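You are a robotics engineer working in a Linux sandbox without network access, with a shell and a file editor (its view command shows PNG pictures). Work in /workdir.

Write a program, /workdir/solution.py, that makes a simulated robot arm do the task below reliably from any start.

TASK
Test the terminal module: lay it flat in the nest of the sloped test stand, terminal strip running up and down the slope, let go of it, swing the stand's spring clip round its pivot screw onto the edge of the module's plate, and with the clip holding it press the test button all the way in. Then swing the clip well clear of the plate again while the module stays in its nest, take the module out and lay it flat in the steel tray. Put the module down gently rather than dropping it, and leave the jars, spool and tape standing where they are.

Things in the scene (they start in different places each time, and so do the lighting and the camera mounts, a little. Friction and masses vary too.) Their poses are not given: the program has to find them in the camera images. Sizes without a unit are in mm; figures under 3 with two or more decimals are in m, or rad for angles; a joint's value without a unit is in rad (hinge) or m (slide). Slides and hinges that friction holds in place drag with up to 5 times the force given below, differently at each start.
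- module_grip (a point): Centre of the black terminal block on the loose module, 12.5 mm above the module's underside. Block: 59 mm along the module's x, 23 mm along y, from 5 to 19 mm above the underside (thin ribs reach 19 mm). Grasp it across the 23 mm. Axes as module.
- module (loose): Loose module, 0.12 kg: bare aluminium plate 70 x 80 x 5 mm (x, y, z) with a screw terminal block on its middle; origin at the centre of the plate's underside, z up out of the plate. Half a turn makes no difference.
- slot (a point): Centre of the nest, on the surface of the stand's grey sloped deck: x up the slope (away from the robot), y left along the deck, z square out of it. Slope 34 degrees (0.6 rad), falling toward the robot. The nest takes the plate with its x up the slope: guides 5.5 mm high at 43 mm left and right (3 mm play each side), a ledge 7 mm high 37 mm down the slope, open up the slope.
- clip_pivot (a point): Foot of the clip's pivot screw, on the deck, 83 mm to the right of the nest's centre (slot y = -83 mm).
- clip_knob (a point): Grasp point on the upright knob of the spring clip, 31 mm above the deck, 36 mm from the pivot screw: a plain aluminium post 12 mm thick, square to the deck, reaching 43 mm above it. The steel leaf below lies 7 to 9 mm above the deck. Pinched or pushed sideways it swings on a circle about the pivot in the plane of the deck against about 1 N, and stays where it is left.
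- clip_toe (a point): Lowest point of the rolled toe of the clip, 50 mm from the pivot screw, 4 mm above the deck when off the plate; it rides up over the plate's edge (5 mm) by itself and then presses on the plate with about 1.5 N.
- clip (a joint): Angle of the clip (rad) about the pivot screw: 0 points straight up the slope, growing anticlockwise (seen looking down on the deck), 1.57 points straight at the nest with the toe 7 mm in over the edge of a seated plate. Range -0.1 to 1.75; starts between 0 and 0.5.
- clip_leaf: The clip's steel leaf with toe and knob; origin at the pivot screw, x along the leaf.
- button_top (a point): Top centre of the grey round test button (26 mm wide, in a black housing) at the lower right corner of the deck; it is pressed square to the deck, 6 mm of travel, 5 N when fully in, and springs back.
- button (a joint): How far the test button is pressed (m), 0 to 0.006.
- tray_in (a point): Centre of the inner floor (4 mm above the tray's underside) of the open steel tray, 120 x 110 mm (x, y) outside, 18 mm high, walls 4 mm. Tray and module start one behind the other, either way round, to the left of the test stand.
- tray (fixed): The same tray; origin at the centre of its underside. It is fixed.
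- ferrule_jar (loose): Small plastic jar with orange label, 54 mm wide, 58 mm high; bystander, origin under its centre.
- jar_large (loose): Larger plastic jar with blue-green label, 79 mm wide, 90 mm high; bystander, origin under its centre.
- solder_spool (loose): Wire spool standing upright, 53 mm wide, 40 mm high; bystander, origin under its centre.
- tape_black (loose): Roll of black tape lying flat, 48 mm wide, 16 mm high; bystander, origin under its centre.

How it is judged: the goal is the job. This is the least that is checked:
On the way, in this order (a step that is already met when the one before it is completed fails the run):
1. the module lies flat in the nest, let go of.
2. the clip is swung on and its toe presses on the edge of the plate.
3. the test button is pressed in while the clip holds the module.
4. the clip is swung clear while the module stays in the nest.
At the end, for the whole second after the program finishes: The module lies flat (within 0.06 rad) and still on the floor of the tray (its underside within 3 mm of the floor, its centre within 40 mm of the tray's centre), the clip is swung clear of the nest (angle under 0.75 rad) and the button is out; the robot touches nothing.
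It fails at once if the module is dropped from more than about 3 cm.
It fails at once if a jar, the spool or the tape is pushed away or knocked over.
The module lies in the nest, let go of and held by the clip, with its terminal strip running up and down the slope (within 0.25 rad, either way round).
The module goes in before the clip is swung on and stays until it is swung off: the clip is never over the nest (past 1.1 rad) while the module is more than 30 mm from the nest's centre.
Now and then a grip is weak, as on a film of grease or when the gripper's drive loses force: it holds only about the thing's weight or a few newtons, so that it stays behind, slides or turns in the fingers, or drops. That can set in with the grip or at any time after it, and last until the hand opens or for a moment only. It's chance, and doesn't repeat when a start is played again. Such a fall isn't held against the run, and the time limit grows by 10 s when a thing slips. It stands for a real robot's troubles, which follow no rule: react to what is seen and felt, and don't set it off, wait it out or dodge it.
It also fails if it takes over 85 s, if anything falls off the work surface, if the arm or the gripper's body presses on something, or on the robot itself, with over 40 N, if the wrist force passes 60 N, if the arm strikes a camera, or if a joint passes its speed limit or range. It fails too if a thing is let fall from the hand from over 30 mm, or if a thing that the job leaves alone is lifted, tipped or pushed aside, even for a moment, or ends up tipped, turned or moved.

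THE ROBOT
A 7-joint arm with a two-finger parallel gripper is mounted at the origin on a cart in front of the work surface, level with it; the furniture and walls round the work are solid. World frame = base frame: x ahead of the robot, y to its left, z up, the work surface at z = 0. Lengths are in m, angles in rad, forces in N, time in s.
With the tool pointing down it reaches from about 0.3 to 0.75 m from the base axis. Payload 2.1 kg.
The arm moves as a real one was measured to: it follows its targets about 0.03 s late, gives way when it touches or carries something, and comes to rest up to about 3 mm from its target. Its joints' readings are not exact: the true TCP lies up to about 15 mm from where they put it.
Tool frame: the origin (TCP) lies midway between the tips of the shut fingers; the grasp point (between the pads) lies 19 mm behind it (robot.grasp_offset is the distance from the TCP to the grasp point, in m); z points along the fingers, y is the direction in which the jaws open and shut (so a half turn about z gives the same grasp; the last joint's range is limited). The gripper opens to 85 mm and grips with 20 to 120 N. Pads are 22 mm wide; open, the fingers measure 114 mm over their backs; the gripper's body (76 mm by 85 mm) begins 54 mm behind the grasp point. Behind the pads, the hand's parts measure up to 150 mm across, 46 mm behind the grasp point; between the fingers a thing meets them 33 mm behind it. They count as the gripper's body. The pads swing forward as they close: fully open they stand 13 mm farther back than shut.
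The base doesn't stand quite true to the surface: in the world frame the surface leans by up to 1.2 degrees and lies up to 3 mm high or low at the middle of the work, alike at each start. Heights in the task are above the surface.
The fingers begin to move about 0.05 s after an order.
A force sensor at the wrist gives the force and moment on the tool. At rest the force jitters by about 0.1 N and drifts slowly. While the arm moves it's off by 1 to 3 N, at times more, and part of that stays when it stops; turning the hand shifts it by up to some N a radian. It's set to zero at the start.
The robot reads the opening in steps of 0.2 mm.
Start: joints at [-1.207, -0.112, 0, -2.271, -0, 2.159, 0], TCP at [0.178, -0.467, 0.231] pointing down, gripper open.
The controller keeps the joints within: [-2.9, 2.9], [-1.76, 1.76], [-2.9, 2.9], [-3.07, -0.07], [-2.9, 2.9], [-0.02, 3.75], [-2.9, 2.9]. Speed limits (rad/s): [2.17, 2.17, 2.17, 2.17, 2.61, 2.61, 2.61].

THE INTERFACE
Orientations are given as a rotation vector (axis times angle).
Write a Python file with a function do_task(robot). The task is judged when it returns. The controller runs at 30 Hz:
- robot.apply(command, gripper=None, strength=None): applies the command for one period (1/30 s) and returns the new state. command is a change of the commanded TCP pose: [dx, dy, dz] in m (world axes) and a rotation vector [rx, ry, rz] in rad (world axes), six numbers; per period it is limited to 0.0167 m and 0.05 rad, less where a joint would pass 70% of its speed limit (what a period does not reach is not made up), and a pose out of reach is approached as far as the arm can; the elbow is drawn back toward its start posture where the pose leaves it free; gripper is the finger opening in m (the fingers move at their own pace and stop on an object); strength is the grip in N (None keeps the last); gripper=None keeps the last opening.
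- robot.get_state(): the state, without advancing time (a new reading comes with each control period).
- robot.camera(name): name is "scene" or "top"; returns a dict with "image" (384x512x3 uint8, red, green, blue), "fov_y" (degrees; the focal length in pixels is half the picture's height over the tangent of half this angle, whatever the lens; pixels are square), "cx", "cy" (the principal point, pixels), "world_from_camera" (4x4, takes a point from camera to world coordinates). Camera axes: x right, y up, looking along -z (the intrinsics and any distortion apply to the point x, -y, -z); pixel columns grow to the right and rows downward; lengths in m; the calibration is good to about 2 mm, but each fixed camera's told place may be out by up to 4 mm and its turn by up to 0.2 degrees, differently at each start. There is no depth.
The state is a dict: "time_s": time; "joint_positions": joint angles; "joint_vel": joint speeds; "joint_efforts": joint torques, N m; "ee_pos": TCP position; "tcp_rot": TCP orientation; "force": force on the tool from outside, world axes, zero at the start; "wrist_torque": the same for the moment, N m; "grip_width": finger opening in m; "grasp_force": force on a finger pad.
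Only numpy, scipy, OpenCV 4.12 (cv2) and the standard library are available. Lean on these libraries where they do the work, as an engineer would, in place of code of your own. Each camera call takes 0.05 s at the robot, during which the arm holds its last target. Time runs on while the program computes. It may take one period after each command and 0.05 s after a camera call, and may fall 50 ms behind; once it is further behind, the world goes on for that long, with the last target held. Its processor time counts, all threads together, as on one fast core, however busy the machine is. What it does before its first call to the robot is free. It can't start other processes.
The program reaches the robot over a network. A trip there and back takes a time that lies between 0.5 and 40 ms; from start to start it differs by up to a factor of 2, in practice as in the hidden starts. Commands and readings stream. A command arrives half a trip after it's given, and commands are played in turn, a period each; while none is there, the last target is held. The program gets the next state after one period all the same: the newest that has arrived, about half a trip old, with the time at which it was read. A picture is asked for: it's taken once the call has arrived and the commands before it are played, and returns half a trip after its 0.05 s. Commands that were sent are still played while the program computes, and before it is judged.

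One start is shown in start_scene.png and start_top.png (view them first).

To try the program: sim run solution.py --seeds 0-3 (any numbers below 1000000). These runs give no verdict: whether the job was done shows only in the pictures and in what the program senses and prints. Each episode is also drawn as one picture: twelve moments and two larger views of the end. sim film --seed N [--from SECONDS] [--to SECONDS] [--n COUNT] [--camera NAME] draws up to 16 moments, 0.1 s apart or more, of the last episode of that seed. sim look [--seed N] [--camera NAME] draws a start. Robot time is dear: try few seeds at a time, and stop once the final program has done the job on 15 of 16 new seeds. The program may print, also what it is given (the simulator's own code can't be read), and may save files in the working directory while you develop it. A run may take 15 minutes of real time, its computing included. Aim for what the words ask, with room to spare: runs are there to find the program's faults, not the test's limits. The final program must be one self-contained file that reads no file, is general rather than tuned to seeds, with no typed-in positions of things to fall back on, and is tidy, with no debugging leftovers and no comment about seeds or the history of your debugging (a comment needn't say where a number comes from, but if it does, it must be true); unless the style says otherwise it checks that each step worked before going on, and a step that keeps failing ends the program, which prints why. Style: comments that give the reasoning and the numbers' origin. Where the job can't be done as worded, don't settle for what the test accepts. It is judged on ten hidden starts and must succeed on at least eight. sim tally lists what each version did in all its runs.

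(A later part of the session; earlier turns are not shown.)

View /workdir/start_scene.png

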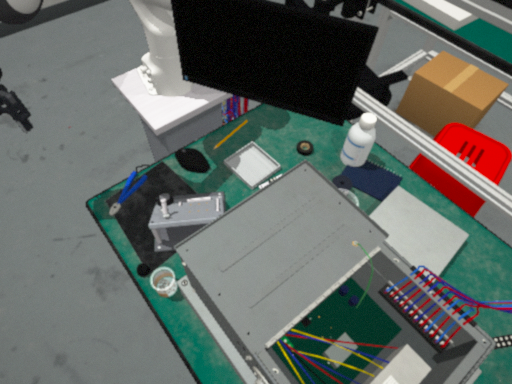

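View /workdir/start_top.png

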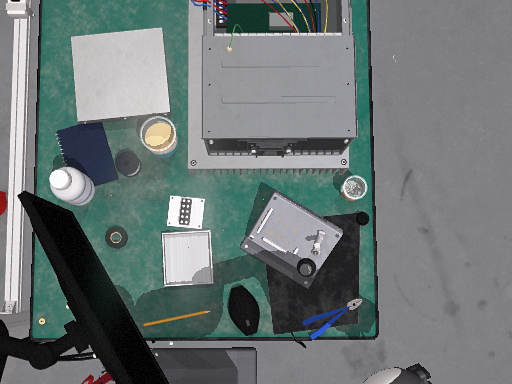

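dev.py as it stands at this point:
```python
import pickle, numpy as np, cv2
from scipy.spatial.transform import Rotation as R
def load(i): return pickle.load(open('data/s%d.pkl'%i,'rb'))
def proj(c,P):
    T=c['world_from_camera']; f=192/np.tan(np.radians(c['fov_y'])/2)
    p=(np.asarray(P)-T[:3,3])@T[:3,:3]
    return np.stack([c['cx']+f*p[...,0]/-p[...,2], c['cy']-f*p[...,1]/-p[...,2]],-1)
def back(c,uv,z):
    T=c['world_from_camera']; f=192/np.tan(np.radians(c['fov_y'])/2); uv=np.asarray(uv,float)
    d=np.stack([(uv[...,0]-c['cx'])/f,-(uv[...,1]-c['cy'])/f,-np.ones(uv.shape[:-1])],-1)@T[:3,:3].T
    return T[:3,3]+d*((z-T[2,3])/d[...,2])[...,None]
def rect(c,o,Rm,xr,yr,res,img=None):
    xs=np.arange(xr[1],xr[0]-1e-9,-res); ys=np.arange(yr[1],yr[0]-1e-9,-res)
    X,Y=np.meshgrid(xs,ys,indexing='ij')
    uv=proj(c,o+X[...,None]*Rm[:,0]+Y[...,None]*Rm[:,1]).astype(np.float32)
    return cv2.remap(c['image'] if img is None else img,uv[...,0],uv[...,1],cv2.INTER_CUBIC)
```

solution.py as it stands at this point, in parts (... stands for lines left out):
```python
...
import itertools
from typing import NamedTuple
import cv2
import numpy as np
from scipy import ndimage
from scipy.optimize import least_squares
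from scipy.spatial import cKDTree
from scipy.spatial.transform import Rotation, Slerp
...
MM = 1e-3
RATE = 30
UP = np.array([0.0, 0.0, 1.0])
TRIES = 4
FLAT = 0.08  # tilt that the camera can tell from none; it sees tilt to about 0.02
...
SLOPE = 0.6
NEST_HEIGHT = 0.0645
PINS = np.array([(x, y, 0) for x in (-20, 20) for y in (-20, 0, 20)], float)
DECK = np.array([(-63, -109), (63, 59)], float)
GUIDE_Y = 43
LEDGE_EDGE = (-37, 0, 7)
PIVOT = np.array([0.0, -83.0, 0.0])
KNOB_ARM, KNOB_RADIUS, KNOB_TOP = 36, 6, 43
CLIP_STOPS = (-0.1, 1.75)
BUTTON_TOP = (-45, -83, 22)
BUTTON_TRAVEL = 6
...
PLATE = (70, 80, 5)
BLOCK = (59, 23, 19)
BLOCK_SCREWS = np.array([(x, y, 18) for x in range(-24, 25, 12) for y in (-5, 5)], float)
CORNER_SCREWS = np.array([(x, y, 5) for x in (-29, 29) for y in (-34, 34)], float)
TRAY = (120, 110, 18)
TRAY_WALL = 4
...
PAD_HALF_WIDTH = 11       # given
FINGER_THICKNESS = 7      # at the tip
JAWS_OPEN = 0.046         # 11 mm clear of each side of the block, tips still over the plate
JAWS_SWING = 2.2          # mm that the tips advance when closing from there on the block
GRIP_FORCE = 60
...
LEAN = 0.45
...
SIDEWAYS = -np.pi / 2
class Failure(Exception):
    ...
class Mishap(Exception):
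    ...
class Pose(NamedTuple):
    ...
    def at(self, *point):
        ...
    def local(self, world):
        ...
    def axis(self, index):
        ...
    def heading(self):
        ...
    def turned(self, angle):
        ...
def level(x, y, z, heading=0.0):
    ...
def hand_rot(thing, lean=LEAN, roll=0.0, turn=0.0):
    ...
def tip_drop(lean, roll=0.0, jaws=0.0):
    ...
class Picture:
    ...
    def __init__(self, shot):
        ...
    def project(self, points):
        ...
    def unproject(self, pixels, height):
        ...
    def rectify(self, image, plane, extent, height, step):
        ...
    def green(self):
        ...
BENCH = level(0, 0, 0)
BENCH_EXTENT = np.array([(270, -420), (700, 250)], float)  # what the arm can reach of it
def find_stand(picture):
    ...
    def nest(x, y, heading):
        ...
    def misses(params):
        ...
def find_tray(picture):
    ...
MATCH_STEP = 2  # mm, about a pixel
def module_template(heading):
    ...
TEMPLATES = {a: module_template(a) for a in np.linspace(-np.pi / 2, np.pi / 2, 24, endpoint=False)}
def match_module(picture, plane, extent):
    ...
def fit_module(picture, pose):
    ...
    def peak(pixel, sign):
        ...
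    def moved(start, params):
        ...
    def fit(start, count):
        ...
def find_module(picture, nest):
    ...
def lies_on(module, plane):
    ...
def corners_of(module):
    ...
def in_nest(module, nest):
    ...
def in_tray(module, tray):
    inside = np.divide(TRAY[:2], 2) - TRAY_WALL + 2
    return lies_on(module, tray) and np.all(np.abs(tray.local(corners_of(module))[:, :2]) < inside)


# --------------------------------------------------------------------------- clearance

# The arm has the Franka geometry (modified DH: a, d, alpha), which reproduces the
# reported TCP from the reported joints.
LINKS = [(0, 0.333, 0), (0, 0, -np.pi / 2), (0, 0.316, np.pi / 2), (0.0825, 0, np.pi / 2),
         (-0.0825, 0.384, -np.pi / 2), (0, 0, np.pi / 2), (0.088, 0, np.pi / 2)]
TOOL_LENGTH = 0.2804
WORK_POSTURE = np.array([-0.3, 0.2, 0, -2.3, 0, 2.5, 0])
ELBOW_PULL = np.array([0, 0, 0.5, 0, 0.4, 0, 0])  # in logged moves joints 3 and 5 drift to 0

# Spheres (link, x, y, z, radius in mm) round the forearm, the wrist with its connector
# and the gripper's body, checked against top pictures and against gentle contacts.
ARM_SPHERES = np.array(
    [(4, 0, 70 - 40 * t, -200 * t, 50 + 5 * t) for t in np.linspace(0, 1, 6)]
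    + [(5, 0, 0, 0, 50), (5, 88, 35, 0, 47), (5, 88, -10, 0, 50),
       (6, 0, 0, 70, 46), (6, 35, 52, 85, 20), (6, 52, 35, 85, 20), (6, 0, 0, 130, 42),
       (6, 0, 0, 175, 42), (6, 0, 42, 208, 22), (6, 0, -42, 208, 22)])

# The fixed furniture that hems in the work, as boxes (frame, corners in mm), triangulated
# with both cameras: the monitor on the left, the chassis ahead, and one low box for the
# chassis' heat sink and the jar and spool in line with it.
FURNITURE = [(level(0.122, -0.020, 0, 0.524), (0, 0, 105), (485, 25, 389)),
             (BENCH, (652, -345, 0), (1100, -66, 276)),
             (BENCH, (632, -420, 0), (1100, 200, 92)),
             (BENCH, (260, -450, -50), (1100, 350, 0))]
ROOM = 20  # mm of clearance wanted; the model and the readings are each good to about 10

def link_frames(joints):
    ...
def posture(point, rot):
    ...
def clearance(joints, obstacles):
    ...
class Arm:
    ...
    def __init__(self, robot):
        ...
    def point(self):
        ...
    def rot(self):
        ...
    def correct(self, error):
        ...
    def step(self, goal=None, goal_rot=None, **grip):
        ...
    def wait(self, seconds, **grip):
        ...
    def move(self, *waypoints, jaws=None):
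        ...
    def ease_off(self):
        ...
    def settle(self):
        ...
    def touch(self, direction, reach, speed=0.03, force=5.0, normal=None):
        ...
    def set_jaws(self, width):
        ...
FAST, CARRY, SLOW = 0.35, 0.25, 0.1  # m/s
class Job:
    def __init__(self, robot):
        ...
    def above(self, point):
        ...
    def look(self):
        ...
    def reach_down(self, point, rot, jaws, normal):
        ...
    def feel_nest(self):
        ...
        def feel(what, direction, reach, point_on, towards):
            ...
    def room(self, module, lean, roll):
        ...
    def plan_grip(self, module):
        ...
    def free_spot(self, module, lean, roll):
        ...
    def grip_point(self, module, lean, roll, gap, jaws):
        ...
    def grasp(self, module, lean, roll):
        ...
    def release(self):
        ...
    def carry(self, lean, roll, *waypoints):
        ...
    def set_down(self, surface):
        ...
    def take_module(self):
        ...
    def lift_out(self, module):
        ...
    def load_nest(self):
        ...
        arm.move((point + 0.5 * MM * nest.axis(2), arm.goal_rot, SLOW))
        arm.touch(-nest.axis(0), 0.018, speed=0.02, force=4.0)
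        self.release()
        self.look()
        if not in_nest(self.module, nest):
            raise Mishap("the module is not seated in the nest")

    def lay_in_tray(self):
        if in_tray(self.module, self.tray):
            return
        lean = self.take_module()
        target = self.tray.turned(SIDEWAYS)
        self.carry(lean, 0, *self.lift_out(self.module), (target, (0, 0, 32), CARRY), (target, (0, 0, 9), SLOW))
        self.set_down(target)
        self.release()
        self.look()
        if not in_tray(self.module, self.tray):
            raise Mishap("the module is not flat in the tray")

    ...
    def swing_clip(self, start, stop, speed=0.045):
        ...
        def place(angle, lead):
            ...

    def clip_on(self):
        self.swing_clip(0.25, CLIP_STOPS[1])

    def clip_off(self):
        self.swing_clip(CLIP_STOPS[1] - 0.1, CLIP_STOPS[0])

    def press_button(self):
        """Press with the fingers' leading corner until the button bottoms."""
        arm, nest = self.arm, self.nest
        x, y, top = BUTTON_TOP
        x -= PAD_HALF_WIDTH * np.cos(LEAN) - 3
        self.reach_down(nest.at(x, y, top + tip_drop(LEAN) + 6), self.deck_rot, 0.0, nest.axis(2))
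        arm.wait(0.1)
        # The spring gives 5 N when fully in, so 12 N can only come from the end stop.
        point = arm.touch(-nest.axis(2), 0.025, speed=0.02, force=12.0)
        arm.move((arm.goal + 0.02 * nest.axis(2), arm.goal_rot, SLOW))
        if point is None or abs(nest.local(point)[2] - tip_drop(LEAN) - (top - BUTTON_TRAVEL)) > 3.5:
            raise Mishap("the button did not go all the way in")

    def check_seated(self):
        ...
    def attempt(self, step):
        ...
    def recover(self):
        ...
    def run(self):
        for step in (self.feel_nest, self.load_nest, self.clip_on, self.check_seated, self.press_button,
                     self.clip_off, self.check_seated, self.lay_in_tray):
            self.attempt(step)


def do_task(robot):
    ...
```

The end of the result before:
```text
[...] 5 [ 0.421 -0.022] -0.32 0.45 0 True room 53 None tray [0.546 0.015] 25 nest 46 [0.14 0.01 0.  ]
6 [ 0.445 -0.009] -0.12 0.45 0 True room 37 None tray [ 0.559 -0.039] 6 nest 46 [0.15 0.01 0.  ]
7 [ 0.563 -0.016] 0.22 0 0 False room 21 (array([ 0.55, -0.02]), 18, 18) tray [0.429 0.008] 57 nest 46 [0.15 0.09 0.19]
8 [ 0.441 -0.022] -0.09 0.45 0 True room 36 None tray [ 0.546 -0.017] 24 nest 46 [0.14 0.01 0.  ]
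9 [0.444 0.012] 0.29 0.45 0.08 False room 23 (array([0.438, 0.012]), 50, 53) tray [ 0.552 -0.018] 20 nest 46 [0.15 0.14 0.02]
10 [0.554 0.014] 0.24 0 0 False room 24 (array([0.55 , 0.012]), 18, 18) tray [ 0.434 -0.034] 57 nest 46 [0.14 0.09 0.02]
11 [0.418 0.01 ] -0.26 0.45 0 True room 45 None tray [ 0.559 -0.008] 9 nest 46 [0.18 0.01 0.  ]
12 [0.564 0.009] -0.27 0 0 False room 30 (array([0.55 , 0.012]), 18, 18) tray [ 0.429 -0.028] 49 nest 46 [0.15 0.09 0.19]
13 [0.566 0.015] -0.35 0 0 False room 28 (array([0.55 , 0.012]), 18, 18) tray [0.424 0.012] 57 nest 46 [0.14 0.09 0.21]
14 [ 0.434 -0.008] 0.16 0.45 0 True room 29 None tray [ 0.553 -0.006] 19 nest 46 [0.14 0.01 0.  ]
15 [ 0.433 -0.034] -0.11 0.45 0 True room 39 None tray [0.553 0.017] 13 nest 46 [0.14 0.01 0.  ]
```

```bash
cd /workdir; python3 - <<'E'
s=open('solution.py').read()
s=s.replace('''# with both cameras: the monitor on the left, the chassis ahead, and one low box for the
# chassis' heat sink and the jar and spool in line with it.''','''# with both cameras: the monitor on the left, the chassis ahead, its heat sink, the strip
# beside that where the large jar stands, and the bench.''')
s=s.replace('''             (BENCH, (632, -420, 0), (1100, 200, 92)),
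''','''             (BENCH, (637, -380, 0), (1100, -20, 75)),
             (BENCH, (645, -20, 0), (1100, 200, 92)),
''')
s=s.replace('''        target = self.tray.turned(SIDEWAYS)
''','''        # Half of the 16 mm of play goes to keeping the knuckles away from the heat sink.
        target = Pose(self.tray.at(-7, 0, 0), self.tray.rot).turned(SIDEWAYS)
''')
open('solution.py','w').write(s)
E
cat > mkdbg.sh <<'E'
cat solution.py dbg_tail.py > dbg.py
E
cat > dbg_tail.py <<'E'

# ---- development wrapper
import pickle
_LOG=[];_PICS=[];_TAG=['']
class _Proxy:
    def __init__(s,r): s.r=r
    def get_state(s): return s.r.get_state()
    def apply(s,c,**k):
        st=s.r.apply(c,**k); _LOG.append(dict(st,c=np.array(c),tag=_TAG[0])); return st
    def camera(s,n):
        c=s.r.camera(n); _PICS.append((_TAG[0],s.r.get_state()['time_s'],c)); return c
def _wrap(cls,name,post=None):
    f=getattr(cls,name)
    def g(self,*a,**k):
        old=_TAG[0];_TAG[0]=old+'/'+name; n=len(_LOG)
        try:
            r=f(self,*a,**k)
            if post: print('%5.1f'%_LOG[-1]['time_s'],_TAG[0],post(self,r,_LOG[n:]))
            return r
        finally: _TAG[0]=old
    g.__name__=name; setattr(cls,name,g)
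_J=[]
def _t(a,r,L):
    F=np.array([l['force'] for l in L]); j=_J[0]
    return (None if r is None else (j.nest.local(r) if r[2]>0.03 else r*1e3).round(1)),'dF %.0f'%np.linalg.norm(F-F[0],axis=1).max()
_wrap(Arm,'touch',_t)
_wrap(Job,'feel_nest',lambda j,r,L:(j.arm.offset*1e3).round(1))
_wrap(Job,'grasp',lambda j,r,L:(round(j.arm.state['grip_width']*1e3,1),round(j.arm.state['grasp_force'],1)))
_wrap(Job,'plan_grip',lambda j,r,L:(r[0][0].origin.round(3),round(r[0][0].heading,2),r[0][1:],r[1]))
_wrap(Job,'look',lambda j,r,L:'nest %s %.3f tray %s tilt %s'%(j.nest.local(j.module.origin).round(1),(j.nest.rot.inv()*j.module.rot).as_rotvec()[2],j.tray.local(j.module.origin).round(1),j.module.axis(2).round(2)))
for _n in ('load_nest','clip_on','clip_off','press_button','lay_in_tray','carry','release','recover'): _wrap(Job,_n)
def do_task(robot):
    try:
        j=Job(_Proxy(robot)); _J.append(j); j.run(); print('done')
    except (Failure,Mishap) as e: print('stopped:',e)
    finally:
        tag=int(_PICS[0][2]['world_from_camera'][0,3]*1e7)
        if _LOG and _J:
            cl=[(round(float(clearance(l['joint_positions'],j.obstacles))),round(l['time_s'],1),l['tag']) for l in _LOG[::4]]
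            print('log',tag,'min clearance',min(cl),'min q1 %.2f'%min(l['joint_positions'][0] for l in _LOG[60:]))
        pickle.dump(dict(log=_LOG,pics=_PICS,nest=tuple(j.nest),offset=j.arm.offset),open('/workdir/data/run_%d.pkl'%tag,'wb'))
E
sh mkdbg.sh; time sim run dbg.py --seeds 0,5
```

```text
seed 0: ran (60.23 s, 0.39 s of it while the program computed)
  peaks (forces smoothed over 0.04 s; joint_speed as a share of its limit): {'wrist_N': 17.92, 'joint_speed': 0.62}
  printed:
      2.9 /feel_nest/touch (array([-0.1,  6.8,  7.7]), 'dF 22')
      4.6 /feel_nest/touch (array([ 0.4, 38.9,  7.1]), 'dF 7')
      6.3 /feel_nest/touch (array([-29.1,  10.1,   6.8]), 'dF 8')
      6.3 /feel_nest [ 5.2 -1.5  6.7]
      6.3 /load_nest/plan_grip (array([0.559, 0.011, 0.   ]), np.float64(0.16), (0, 0), False)
      9.2 /load_nest/grasp/touch (array([559.1,  10.3,   3.3]), 'dF 15')
      9.9 /load_nest/grasp (21.3, 65.5)
     12.8 /load_nest/touch (array([557.7,  -4.6,   8.5]), 'dF 5')
     14.8 /load_nest/grasp/touch (array([5.58e+02, 5.00e-01, 6.60e+00]), 'dF 8')
     15.5 /load_nest/grasp (21.1, 62.7)
     18.6 /load_nest/touch (array([ 1.1, -1. , 12.1]), 'dF 6')
     19.7 /load_nest/touch (array([-8.2, -1.3, 12.9]), 'dF 5')
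     21.2 /load_nest/look nest [-2.5 -0.8  0. ] 0.001 tray [  94.4 -233.1   59.1] tilt [-0.37  0.43  0.83]
     25.0 /clip_on/touch (None, 'dF 7')
    clip_on: the clip did not reach its stop
     27.9 /recover/look nest [-2.5  2.8  0. ] 0.003 tray [  96.8 -230.4   59.1] tilt [-0.37  0.43  0.83]
     31.5 /clip_on/touch (array([-17.2, -48.1,  27.5]), 'dF 8')
     34.2 /look nest [-2.5  2.8  0. ] 0.003 tray [  96.8 -230.4   59.1] tilt [-0.37  0.43  0.83]
     36.6 /press_button/touch (array([-52. , -83.3,  18.1]), 'dF 15')
     42.5 /clip_off/touch (None, 'dF 8')
    clip_off: the clip did not reach its stop
     44.1 /recover/look nest [-2.5  2.8  0. ] 0.002 tray [  96.8 -230.4   59.1] tilt [-0.37  0.43  0.83]
    clip_off: the hand ran into something
     49.0 /recover/look nest [-2.6  2.8  0. ] 0.002 tray [  96.8 -230.4   59.1] tilt [-0.37  0.43  0.83]
    clip_off: the hand ran into something
     53.8 /recover/look nest [-2.5  2.8  0. ] 0.003 tray [  96.8 -230.4   59.1] tilt [-0.37  0.43  0.83]
    clip_off: the hand ran into something
     58.7 /recover/look nest [-2.6  2.8  0. ] 0.002 tray [  96.8 -230.4   59.1] tilt [-0.37  0.43  0.83]
    stopped: clip_off went wrong 4 times
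    log 3750369 min clearance (10, 14.6, '/load_nest/grasp/touch') min q1 -0.69
seed 5: ran (41.86 s, 0.36 s of it while the program computed)
  peaks (forces smoothed over 0.04 s; joint_speed as a share of its limit): {'wrist_N': 26.17, 'joint_speed': 0.42}
  printed:
      3.1 /feel_nest/touch (array([-0.1,  6.8,  6.3]), 'dF 23')
      4.9 /feel_nest/touch (array([ 0.5, 41.5,  7.2]), 'dF 9')
      6.5 /feel_nest/touch (array([-26.3,   9.9,   6.6]), 'dF 9')
      6.5 /feel_nest [ 9.2 -1.2  6.8]
      6.5 /load_nest/plan_grip (array([ 0.421, -0.022,  0.   ]), np.float64(-0.32), (0.45, 0), True)
      9.3 /load_nest/grasp/touch (array([415.3, -21.6,   3.2]), 'dF 10')
     10.0 /load_nest/grasp (21.1, 62.2)
     13.0 /load_nest/touch (array([ 1.3, -0.7, 11.9]), 'dF 8')
     14.0 /load_nest/touch (array([-4.8, -0.5, 13.1]), 'dF 6')
     15.5 /load_nest/look nest [-2.8 -0.2  0. ] -0.002 tray [ -16.5 -218.1   58.9] tilt [-0.41  0.39  0.83]
     19.3 /clip_on/touch (None, 'dF 8')
    clip_on: the clip did not reach its stop
     22.2 /recover/look nest [-2.7  2.9 -0. ] -0.001 tray [ -14.4 -215.7   59. ] tilt [-0.41  0.39  0.83]
    clip_on: the hand ran into something
     27.1 /recover/look nest [-2.7  2.9  0. ] -0.002 tray [ -14.4 -215.7   58.9] tilt [-0.41  0.39  0.83]
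     30.8 /clip_on/touch (None, 'dF 20')
    clip_on: the clip did not reach its stop
     33.7 /recover/look nest [-2.8  2.9 -0. ] -0.001 tray [ -14.4 -215.7   58.9] tilt [-0.41  0.39  0.83]
     37.5 /clip_on/touch (None, 'dF 20')
    clip_on: the clip did not reach its stop
     40.3 /recover/look nest [-2.8  2.9 -0. ] -0.001 tray [ -14.4 -215.7   58.9] tilt [-0.41  0.39  0.83]
    stopped: clip_on went wrong 4 times
    log 3525984 min clearance (42, 3.0, '/feel_nest/touch') min q1 -0.67
seed 0 drawn, picture: /workdir/pics/film_21_0.png
seed 5 drawn, picture: /workdir/pics/film_21_5.png
2 run

real	1m36.350s
user	0m0.039s
sys	0m0.005s
```

```bash
cd /workdir; cat > vp.py <<'E'
from dev import *
import sys
rows=[]
for tag in sys.argv[1:]:
    d=pickle.load(open('data/run_%s.pkl'%tag,'rb')); o,r=d['nest']
    ims=[]
    for t,tm,c in d['pics'][:8]:
        im=rect(c,o,r.as_matrix(),(-0.075,0.07),(-0.115,0.065),0.0008)[...,::-1].copy(); cv2.putText(im,'%.1f'%tm,(2,12),0,.45,(0,0,255)); ims.append(im)
    ims+=[0*ims[0]]*(8-len(ims)); rows.append(np.hstack(ims))
cv2.imwrite('z.png',np.vstack(rows))
E
python3 vp.py 3750369 3525984
cat > tr.py <<'E'
import sys,pickle,numpy as np
from scipy.spatial.transform import Rotation as R
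d=pickle.load(open('data/run_%s.pkl'%sys.argv[1],'rb')); o,r=d['nest'];S=r.as_matrix()
for l in [l for l in d['log'] if float(sys.argv[2])<=l['time_s']<=float(sys.argv[3])][::int(sys.argv[4])]:
    p=(l['ee_pos']-d['offset']-o)@S*1e3
    print('%.2f'%l['time_s'],p.round(1),'F',(l['force']@S).round(1),'w %.1f %.0f'%(l['grip_width']*1e3,l['grasp_force']),l['tag'])
E
python3 tr.py 3750369 22.5 26 2; python3 tr.py 3750369 39.5 43 2
```

View /workdir/z.png

```text
22.51 [ 33.6 -73.9  28.8] F [-1.2 -7.7  2.6] w 28.2 2 /clip_on
22.57 [ 33.  -73.5  28.9] F [ 1.  -9.4  4.4] w 28.0 3 /clip_on
22.64 [ 32.5 -71.3  29.2] F [  1.4 -10.1   3.2] w 28.0 3 /clip_on
22.71 [ 31.9 -68.1  29.7] F [ 1.8 -9.   2. ] w 28.0 3 /clip_on
22.77 [ 30.8 -64.7  29.9] F [ 1.8 -9.4  3.3] w 28.0 3 /clip_on
22.84 [ 29.2 -61.7  30.2] F [ 1.7 -8.5  4.4] w 28.0 3 /clip_on
22.91 [ 27.4 -59.   30.5] F [ 1.9 -9.5  6.5] w 28.0 3 /clip_on
22.98 [ 25.5 -57.   30.6] F [  0.9 -10.3   5.6] w 28.0 3 /clip_on
23.04 [ 23.5 -55.4  30.5] F [  1.8 -10.6   5.6] w 28.0 3 /clip_on
23.11 [ 21.4 -53.9  30.4] F [  1.6 -10.6   5.6] w 28.0 3 /clip_on
23.18 [ 19.1 -52.3  30.4] F [  1.3 -11.1   5.4] w 28.0 3 /clip_on
23.24 [ 16.7 -50.8  30.3] F [  2.  -11.3   5.9] w 28.0 2 /clip_on
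23.31 [ 14.3 -49.8  30.1] F [  2.4 -11.6   5.3] w 28.0 3 /clip_on
23.38 [ 11.9 -48.9  29.9] F [  3.  -11.3   4.9] w 28.0 2 /clip_on
23.44 [  9.7 -48.5  29.6] F [  3.7 -12.9   6.3] w 28.0 3 /clip_on
23.51 [  7.7 -48.2  29.4] F [  3.8 -12.8   5.7] w 28.0 3 /clip_on
23.57 [  5.  -47.7  29.3] F [  4.8 -12.9   4.8] w 28.0 3 /clip_on
23.64 [  2.1 -47.1  29.3] F [  4.3 -13.6   4.8] w 28.0 3 /clip_on
23.71 [ -0.6 -47.   29.3] F [  5.2 -14.1   5. ] w 28.0 3 /clip_on
23.77 [ -2.7 -47.   29.3] F [  5.4 -12.9   4.9] w 28.0 3 /clip_on
23.84 [ -4.  -47.2  29.2] F [  5.7 -12.6   4.3] w 28.0 3 /clip_on
23.91 [ -4.3 -47.2  29.3] F [  5.7 -12.8   3.9] w 28.0 3 /clip_on
23.98 [ -4.3 -47.2  29.3] F [  5.6 -12.7   3.6] w 28.0 3 /clip_on
24.04 [ -4.3 -47.2  29.3] F [  5.5 -12.7   3.7] w 28.0 3 /clip_on/touch
24.11 [ -4.5 -47.2  29.3] F [  6.3 -12.    4.1] w 28.0 3 /clip_on/touch
24.18 [ -5.4 -47.   29.2] F [  6.5 -11.8   4.1] w 28.0 3 /clip_on/touch
24.24 [ -6.8 -46.7  29.3] F [  6.7 -10.9   3.7] w 28.0 3 /clip_on/touch
24.31 [ -8.3 -46.5  29.2] F [  6.5 -10.7   3.7] w 28.0 3 /clip_on/touch
24.38 [ -9.7 -46.3  29.2] F [  6.2 -10.    3.8] w 28.0 3 /clip_on/touch
24.44 [-10.9 -46.2  29.2] F [ 6.3 -9.9  3.7] w 28.0 3 /clip_on/touch
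24.51 [-12.2 -46.1  29.2] F [ 6.3 -9.5  3.6] w 28.0 3 /clip_on/touch
24.57 [-13.5 -46.1  29.2] F [ 6.2 -8.7  3.5] w 28.0 3 /clip_on/touch
24.64 [-15.  -46.   29.2] F [ 5.9 -8.4  3.4] w 28.0 3 /clip_on/touch
24.71 [-16.4 -46.1  29.2] F [ 5.7 -8.8  2.9] w 28.0 3 /clip_on/touch
24.77 [-17.1 -46.   29.1] F [ 7.1 -9.1  3.6] w 28.0 3 /clip_on/touch
24.84 [-17.3 -46.2  29.2] F [ 8.1 -7.5  2.8] w 28.0 4 /clip_on/touch
24.91 [-17.5 -46.2  29.2] F [ 9.1 -8.   3.1] w 28.0 5 /clip_on/touch
24.98 [-17.7 -46.1  29.1] F [10.5 -8.   3.1] w 28.0 5 /clip_on/touch
25.04 [-17.9 -46.2  29.2] F [11.5 -7.7  2.6] w 28.0 6 /clip_on
25.11 [-18.2 -46.3  29.2] F [ 7.4 -8.3  2.7] w 30.4 2 /clip_on
25.18 [-22.4 -47.4  29.2] F [ 3.3 -9.7  1.5] w 40.1 2 /clip_on
25.24 [-25.1 -48.8  29.1] F [  1.2 -10.1  -0.6] w 45.9 1 /clip_on
25.31 [-23.1 -49.4  28.9] F [  0.2 -11.7  -0.7] w 45.9 0 /clip_on
25.38 [-20.9 -50.   28.8] F [  0.8 -11.9  -0.8] w 45.9 0 /clip_on
25.44 [-20.1 -50.   28.9] F [  0.8 -11.6  -0.9] w 45.9 0 /clip_on
25.51 [-20.6 -49.3  29.2] F [  0.4 -11.7  -1.6] w 45.9 0 /clip_on
25.57 [-21.  -48.6  31.4] F [  0.1 -11.2  -3.5] w 45.9 0 /clip_on
25.64 [-20.5 -48.4  38.9] F [ -0.4 -11.7  -2.5] w 45.9 0 /clip_on
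25.71 [-19.3 -48.7  49.8] F [  0.1 -11.9   0.7] w 45.9 0 /clip_on
25.77 [-18.9 -49.   57.4] F [  0.5 -11.6   2.4] w 45.9 0 /clip_on
25.84 [-20.  -49.3  58.2] F [  1.1 -11.5   0.5] w 45.9 0 /recover/release
25.91 [-22.2 -49.7  55.4] F [ -0.2 -11.6  -1. ] w 45.9 0 /recover/release
25.98 [-22.8 -49.6  52.8] F [ -0.3 -11.8  -1.5] w 45.9 0 /recover/release
39.51 [ -4.1 -46.6  27.1] F [  1.4 -11.7  -0.9] w 45.9 0 /clip_off
39.58 [ -3.7 -46.9  28.1] F [  0.9 -11.8  -0.8] w 45.9 0 /clip_off
39.64 [ -4.2 -47.   28.2] F [  0.4 -11.7  -1.1] w 38.9 0 /clip_off
39.71 [ -4.2 -47.1  28.2] F [ -2.8 -11.3   8.2] w 29.2 5 /clip_off
39.77 [ -5.  -47.3  29.1] F [ -3.1 -12.9   1.1] w 28.0 2 /clip_off
39.84 [ -3.5 -47.8  29.2] F [ -6.1 -10.6   0.1] w 28.0 3 /clip_off
39.91 [ -1.3 -47.5  29.2] F [ -5.5 -10.4   0. ] w 28.0 3 /clip_off
39.98 [  1.9 -47.7  29.2] F [-6.5 -9.7  0.6] w 28.0 3 /clip_off
40.04 [  5.  -48.3  29.3] F [-6.8 -9.5  0.4] w 28.0 3 /clip_off
40.11 [  7.9 -49.2  29.3] F [-6.1 -9.4  0.7] w 28.0 3 /clip_off
40.17 [ 10.1 -50.3  29.3] F [-6.7 -8.2  1.3] w 28.0 3 /clip_off
40.24 [ 12.2 -51.6  29.3] F [-7.  -8.5  1.8] w 28.0 3 /clip_off
40.31 [ 14.4 -53.   29.4] F [-8.  -7.1  1.7] w 28.0 3 /clip_off
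40.38 [ 16.6 -54.6  29.4] F [-7.6 -7.   2.6] w 28.0 3 /clip_off
40.44 [ 18.7 -56.2  29.5] F [-7.7 -6.1  2.5] w 28.0 3 /clip_off
40.51 [ 21.  -57.8  29.4] F [-6.2 -5.   0.3] w 28.0 2 /clip_off
40.58 [ 23.5 -59.7  29.2] F [-6.5 -4.4  2.5] w 28.0 3 /clip_off
40.64 [ 25.1 -61.7  29.1] F [-6.  -4.3  4.9] w 28.0 3 /clip_off
40.71 [ 26.3 -63.6  29.2] F [-5.7 -3.8  5.9] w 28.0 3 /clip_off
40.77 [ 27.5 -65.8  29.4] F [-6.5 -3.   6. ] w 28.0 3 /clip_off
40.84 [ 28.8 -68.2  29.6] F [-6.3 -2.4  7. ] w 28.0 3 /clip_off
40.91 [ 30.  -70.7  29.7] F [-6.1 -1.5  6.5] w 28.0 3 /clip_off
40.98 [ 31.  -73.2  29.8] F [-5.3 -1.2  5.9] w 28.0 3 /clip_off
41.04 [ 31.9 -75.6  29.6] F [-5.4 -0.3  6.2] w 28.0 3 /clip_off
41.11 [ 32.5 -78.1  29.4] F [-4.8  0.4  5.8] w 28.0 3 /clip_off
41.17 [ 32.9 -80.6  29.4] F [-3.8  1.4  5.6] w 28.0 3 /clip_off
41.24 [ 33.1 -82.8  29.6] F [-3.3  1.4  5.1] w 28.0 3 /clip_off
41.31 [ 33.2 -84.   29.8] F [-3.3  1.7  4.5] w 28.0 2 /clip_off
41.38 [ 33.1 -84.1  29.8] F [-3.2  1.6  4.8] w 28.0 2 /clip_off
41.44 [ 33.1 -84.   29.8] F [-3.3  1.6  4.1] w 28.0 2 /clip_off
41.51 [ 33.1 -84.   29.8] F [-3.3  1.5  4.2] w 28.0 2 /clip_off/touch
41.58 [ 33.1 -84.3  29.7] F [-3.   2.4  5.1] w 28.0 2 /clip_off/touch
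41.64 [ 33.3 -85.   29.7] F [-2.6  2.6  5.2] w 28.0 3 /clip_off/touch
41.71 [ 33.7 -86.2  29.8] F [-2.1  2.8  4.5] w 28.0 3 /clip_off/touch
41.77 [ 34.1 -87.7  29.8] F [-1.6  2.6  4.9] w 28.0 3 /clip_off/touch
41.84 [ 34.5 -89.1  29.8] F [-1.1  2.5  4.8] w 28.0 3 /clip_off/touch
41.91 [ 34.7 -90.3  29.8] F [-0.5  2.8  4.8] w 28.0 3 /clip_off/touch
41.98 [ 34.9 -91.4  29.8] F [-0.2  3.   4.6] w 28.0 3 /clip_off/touch
42.04 [ 35.1 -92.7  29.8] F [0.2 3.  4.5] w 28.0 3 /clip_off/touch
42.11 [ 35.3 -94.1  29.7] F [0.5 2.9 4.8] w 28.0 3 /clip_off/touch
42.17 [ 35.5 -95.5  29.7] F [0.9 2.9 4.4] w 28.0 3 /clip_off/touch
42.24 [ 35.4 -97.   29.6] F [0.9 3.1 3.7] w 28.0 3 /clip_off/touch
42.31 [ 35.5 -97.5  29.6] F [0.6 5.1 3.9] w 28.0 4 /clip_off/touch
42.38 [ 35.4 -97.6  29.6] F [1.  5.6 3.7] w 28.0 4 /clip_off/touch
42.44 [ 35.4 -97.9  29.6] F [0.9 7.7 3.6] w 28.0 5 /clip_off/touch
42.51 [ 35.3 -98.   29.6] F [1.1 8.6 3.3] w 28.0 5 /clip_off
42.58 [ 35.3 -98.3  29.6] F [0.6 2.8 1.5] w 30.4 1 /clip_off
42.64 [  32.7 -102.9   28.9] F [-1.8 -1.7 -0.2] w 40.1 1 /clip_off
42.71 [  32.1 -105.8   28.3] F [-1.8 -2.7 -0.7] w 45.9 1 /clip_off
42.77 [  32.4 -103.    28.7] F [-2.  -2.7 -0.2] w 45.9 0 /clip_off
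42.84 [ 32.7 -98.9  29.2] F [-1.7 -1.1  0.5] w 45.9 0 /clip_off
42.91 [ 32.5 -97.6  29.3] F [-2.4 -1.5  0.2] w 45.9 0 /clip_off
42.98 [ 32.5 -98.4  29.3] F [-2.6 -2.4 -0.4] w 45.9 0 /clip_off
```

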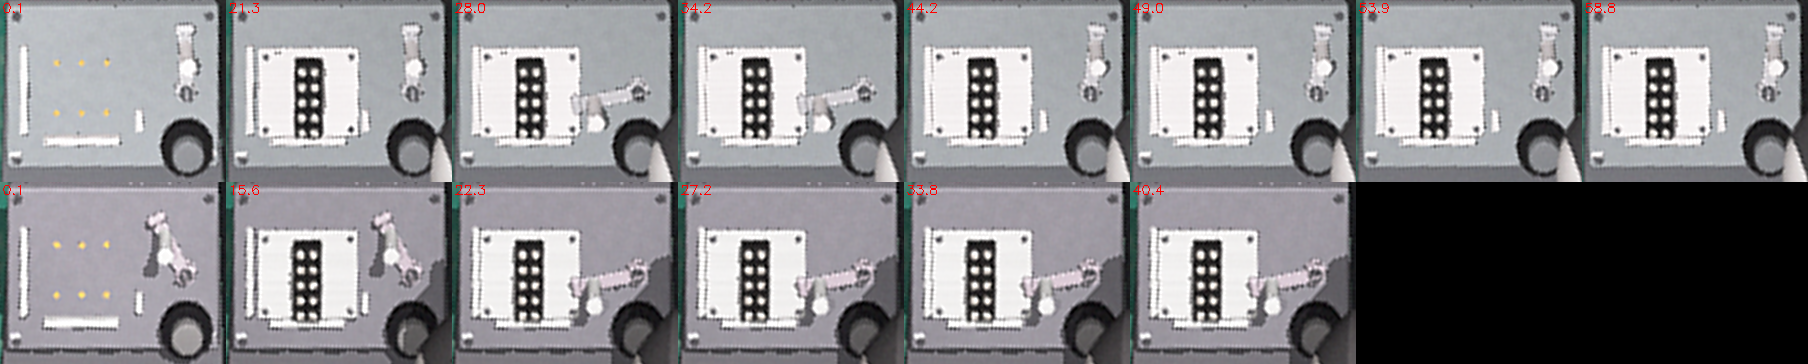

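```bash
cd /workdir; python3 tr.py 3750369 35.3 36.9 1; cat > tc.py <<'E'
from dev import load,rect
from solution import *
import pickle,glob
items=[]
for i in range(16):
    c=load(i)['top'][0]; items.append((c,find_stand(Picture(c))))
for f in sorted(glob.glob('data/run_*')):
    d=pickle.load(open(f,'rb'))
    items+=[(c,Pose(*d['nest'])) for _,_,c in d['pics'][1:5]]
ims=[rect(c,n.at(0,-83,0),n.rot.as_matrix(),(-0.04,0.06),(-0.025,0.06),0.0004) for c,n in items[:24]]
ims+=[0*ims[0]]*(24-len(ims))
cv2.imwrite('z.png',np.vstack([np.hstack(ims[i:i+8]) for i in (0,8,16)])[...,::-1])
for c,n in items[16:]:
    p=Picture(c);import solution
    for h in (18,19):
        solution.FLAT=0;BLOCK_SCREWS[:,2]=h;m=find_module(p,n);print(h,n.local(m.origin).round(1),(n.rot.inv()*m.rot).as_rotvec().round(3),end=' | ')
    print()
E
python3 tc.py
```

View /workdir/z.png

```text
35.31 [-53.6 -82.9  33.9] F [-1.9 -1.9  0. ] w 0.0 0 /press_button
35.34 [-51.9 -82.8  33.7] F [-0.9 -1.6  0.4] w 0.0 0 /press_button
35.38 [-50.8 -82.8  33.8] F [-0.7 -1.6  0.2] w 0.0 0 /press_button
35.41 [-50.4 -83.   33.8] F [-1.  -1.9  0.2] w 0.0 0 /press_button
35.44 [-50.6 -83.1  33.8] F [-1.7 -2.3 -0.1] w 0.0 0 /press_button
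35.48 [-51.  -83.2  33.9] F [-2.  -2.3  0.2] w 0.0 0 /press_button
35.51 [-51.3 -83.1  33.9] F [-1.9 -2.   0.2] w 0.0 0 /press_button/touch
35.54 [-51.5 -83.   33.9] F [-1.9 -1.9  0. ] w 0.0 0 /press_button/touch
35.58 [-51.5 -83.   33.9] F [-1.5 -1.7  0.3] w 0.0 0 /press_button/touch
35.61 [-51.6 -83.1  33.8] F [-1.6 -1.9  0.4] w 0.0 0 /press_button/touch
35.64 [-51.9 -83.3  33.6] F [-1.7 -1.7  0.3] w 0.0 0 /press_button/touch
35.67 [-52.2 -83.5  33.1] F [-1.8 -1.9  0.3] w 0.0 0 /press_button/touch
35.71 [-52.2 -83.7  32.4] F [-2.  -2.   0.4] w 0.0 0 /press_button/touch
35.74 [-52.2 -83.7  31.5] F [-2.1 -2.1  0.2] w 0.0 0 /press_button/touch
35.77 [-52.2 -83.7  30.6] F [-1.8 -1.7 -0.1] w 0.0 0 /press_button/touch
35.81 [-52.2 -83.6  29.7] F [-2.  -1.5  0.1] w 0.0 0 /press_button/touch
35.84 [-52.2 -83.6  28.9] F [-2.1 -1.8  0.2] w 0.0 0 /press_button/touch
35.88 [-52.2 -83.5  28.1] F [-2.  -2.1  0.1] w 0.0 0 /press_button/touch
35.91 [-52.2 -83.5  27.4] F [-1.7 -2.   0.1] w 0.0 0 /press_button/touch
35.94 [-52.2 -83.5  26.8] F [-1.8 -1.9  0.3] w 0.0 0 /press_button/touch
35.98 [-52.1 -83.5  26.3] F [-1.6 -1.9  0.2] w 0.0 0 /press_button/touch
36.01 [-52.1 -83.5  25.7] F [-1.6 -1.8  0.5] w 0.0 0 /press_button/touch
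36.04 [-52.1 -83.5  25.1] F [-1.6 -1.7  0.5] w 0.0 0 /press_button/touch
36.08 [-52.1 -83.5  24.5] F [-1.7 -1.7  1.9] w 0.0 1 /press_button/touch
36.11 [-52.1 -83.5  23.9] F [-1.6 -2.   2. ] w 0.0 1 /press_button/touch
36.14 [-52.1 -83.5  23.4] F [-1.8 -2.1  2.3] w 0.0 1 /press_button/touch
36.17 [-52.  -83.5  22.9] F [-1.7 -2.   2.6] w 0.0 1 /press_button/touch
36.21 [-52.1 -83.5  22.4] F [-1.5 -2.1  2.7] w 0.0 1 /press_button/touch
36.24 [-52.  -83.4  21.9] F [-1.7 -2.1  3. ] w 0.0 1 /press_button/touch
36.27 [-52.  -83.4  21.3] F [-1.6 -1.9  3.6] w 0.0 2 /press_button/touch
36.31 [-52.  -83.4  20.7] F [-1.6 -2.1  3.7] w 0.0 2 /press_button/touch
36.34 [-52.  -83.4  20.2] F [-1.6 -2.2  4.1] w 0.0 2 /press_button/touch
36.38 [-52.  -83.4  19.5] F [-1.6 -2.2  4.4] w 0.0 2 /press_button/touch
36.41 [-52.  -83.4  18.9] F [-2.  -2.1  4.6] w 0.0 2 /press_button/touch
36.44 [-52.  -83.4  18.4] F [-1.6 -2.3  6.3] w 0.0 3 /press_button/touch
36.48 [-51.9 -83.3  18. ] F [-1.3 -2.9 15.5] w 0.0 8 /press_button/touch
36.51 [-52.  -83.3  18.1] F [-1.7 -3.7 14.7] w 0.0 7 /press_button/touch
36.54 [-52.  -83.3  18.1] F [-1.7 -3.1 14.8] w 0.0 7 /press_button/touch
36.58 [-52.  -83.3  18.1] F [-1.5 -3.3 14.7] w 0.0 7 /press_button/touch
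36.61 [-51.9 -83.3  18.1] F [-1.6 -3.2 14. ] w 0.0 7 /press_button/touch
36.64 [-51.9 -83.2  18.4] F [-2.5 -3.1  5.3] w 0.0 3 /press_button
36.67 [-51.9 -83.3  19.1] F [-2.6 -2.5  4.4] w -0.0 2 /press_button
36.71 [-51.9 -83.3  19.8] F [-2.7 -2.7  4.2] w -0.0 2 /press_button
36.74 [-51.9 -83.3  20.4] F [-2.8 -2.6  3.7] w -0.0 2 /press_button
36.77 [-51.9 -83.3  21.1] F [-2.7 -2.3  3.3] w -0.0 2 /press_button
36.81 [-51.9 -83.4  21.9] F [-2.5 -2.4  2.2] w -0.0 1 /press_button
36.84 [-51.9 -83.4  23.2] F [-2.5 -2.3  1.2] w -0.0 1 /press_button
36.88 [-51.8 -83.4  25.1] F [-2.6 -2.4 -1. ] w -0.0 0 /press_button
18 [-2.4 -0.4 -0. ] [-0.007 -0.024 -0.003] | 19 [-2.1 -0.2 -0. ] [ 0.004 -0.017 -0.002] | 
18 [-2.4  2.9 -0. ] [-0.002 -0.025 -0.005] | 19 [-2.   2.9  0. ] [ 0.001 -0.022 -0.003] | 
18 [-2.3  2.8  0. ] [-0.003 -0.027 -0.004] | 19 [-2.   2.9 -0. ] [ 0.004 -0.021 -0.002] | 
18 [-2.4  2.9 -0. ] [-0.002 -0.025 -0.004] | 19 [-2.   2.9  0. ] [ 0.001 -0.022 -0.003] | 
18 [-2.1 -0.5 -0. ] [ 0.018 -0.024 -0.002] | 19 [-1.9 -0.6 -0. ] [ 0.016 -0.015 -0.003] | 
18 [-2.1  3.2  0. ] [ 0.017 -0.025  0.   ] | 19 [-1.9  3.1  0. ] [ 0.015 -0.012 -0.001] | 
18 [-2.1  3.2  0. ] [ 0.017 -0.025 -0.   ] | 19 [-1.9  3.1  0. ] [ 0.015 -0.014  0.   ] | 
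18 [-2.2  3.1  0. ] [ 0.016 -0.023  0.001] | 19 [-1.9  3.1  0. ] [ 0.016 -0.015  0.   ] |
```

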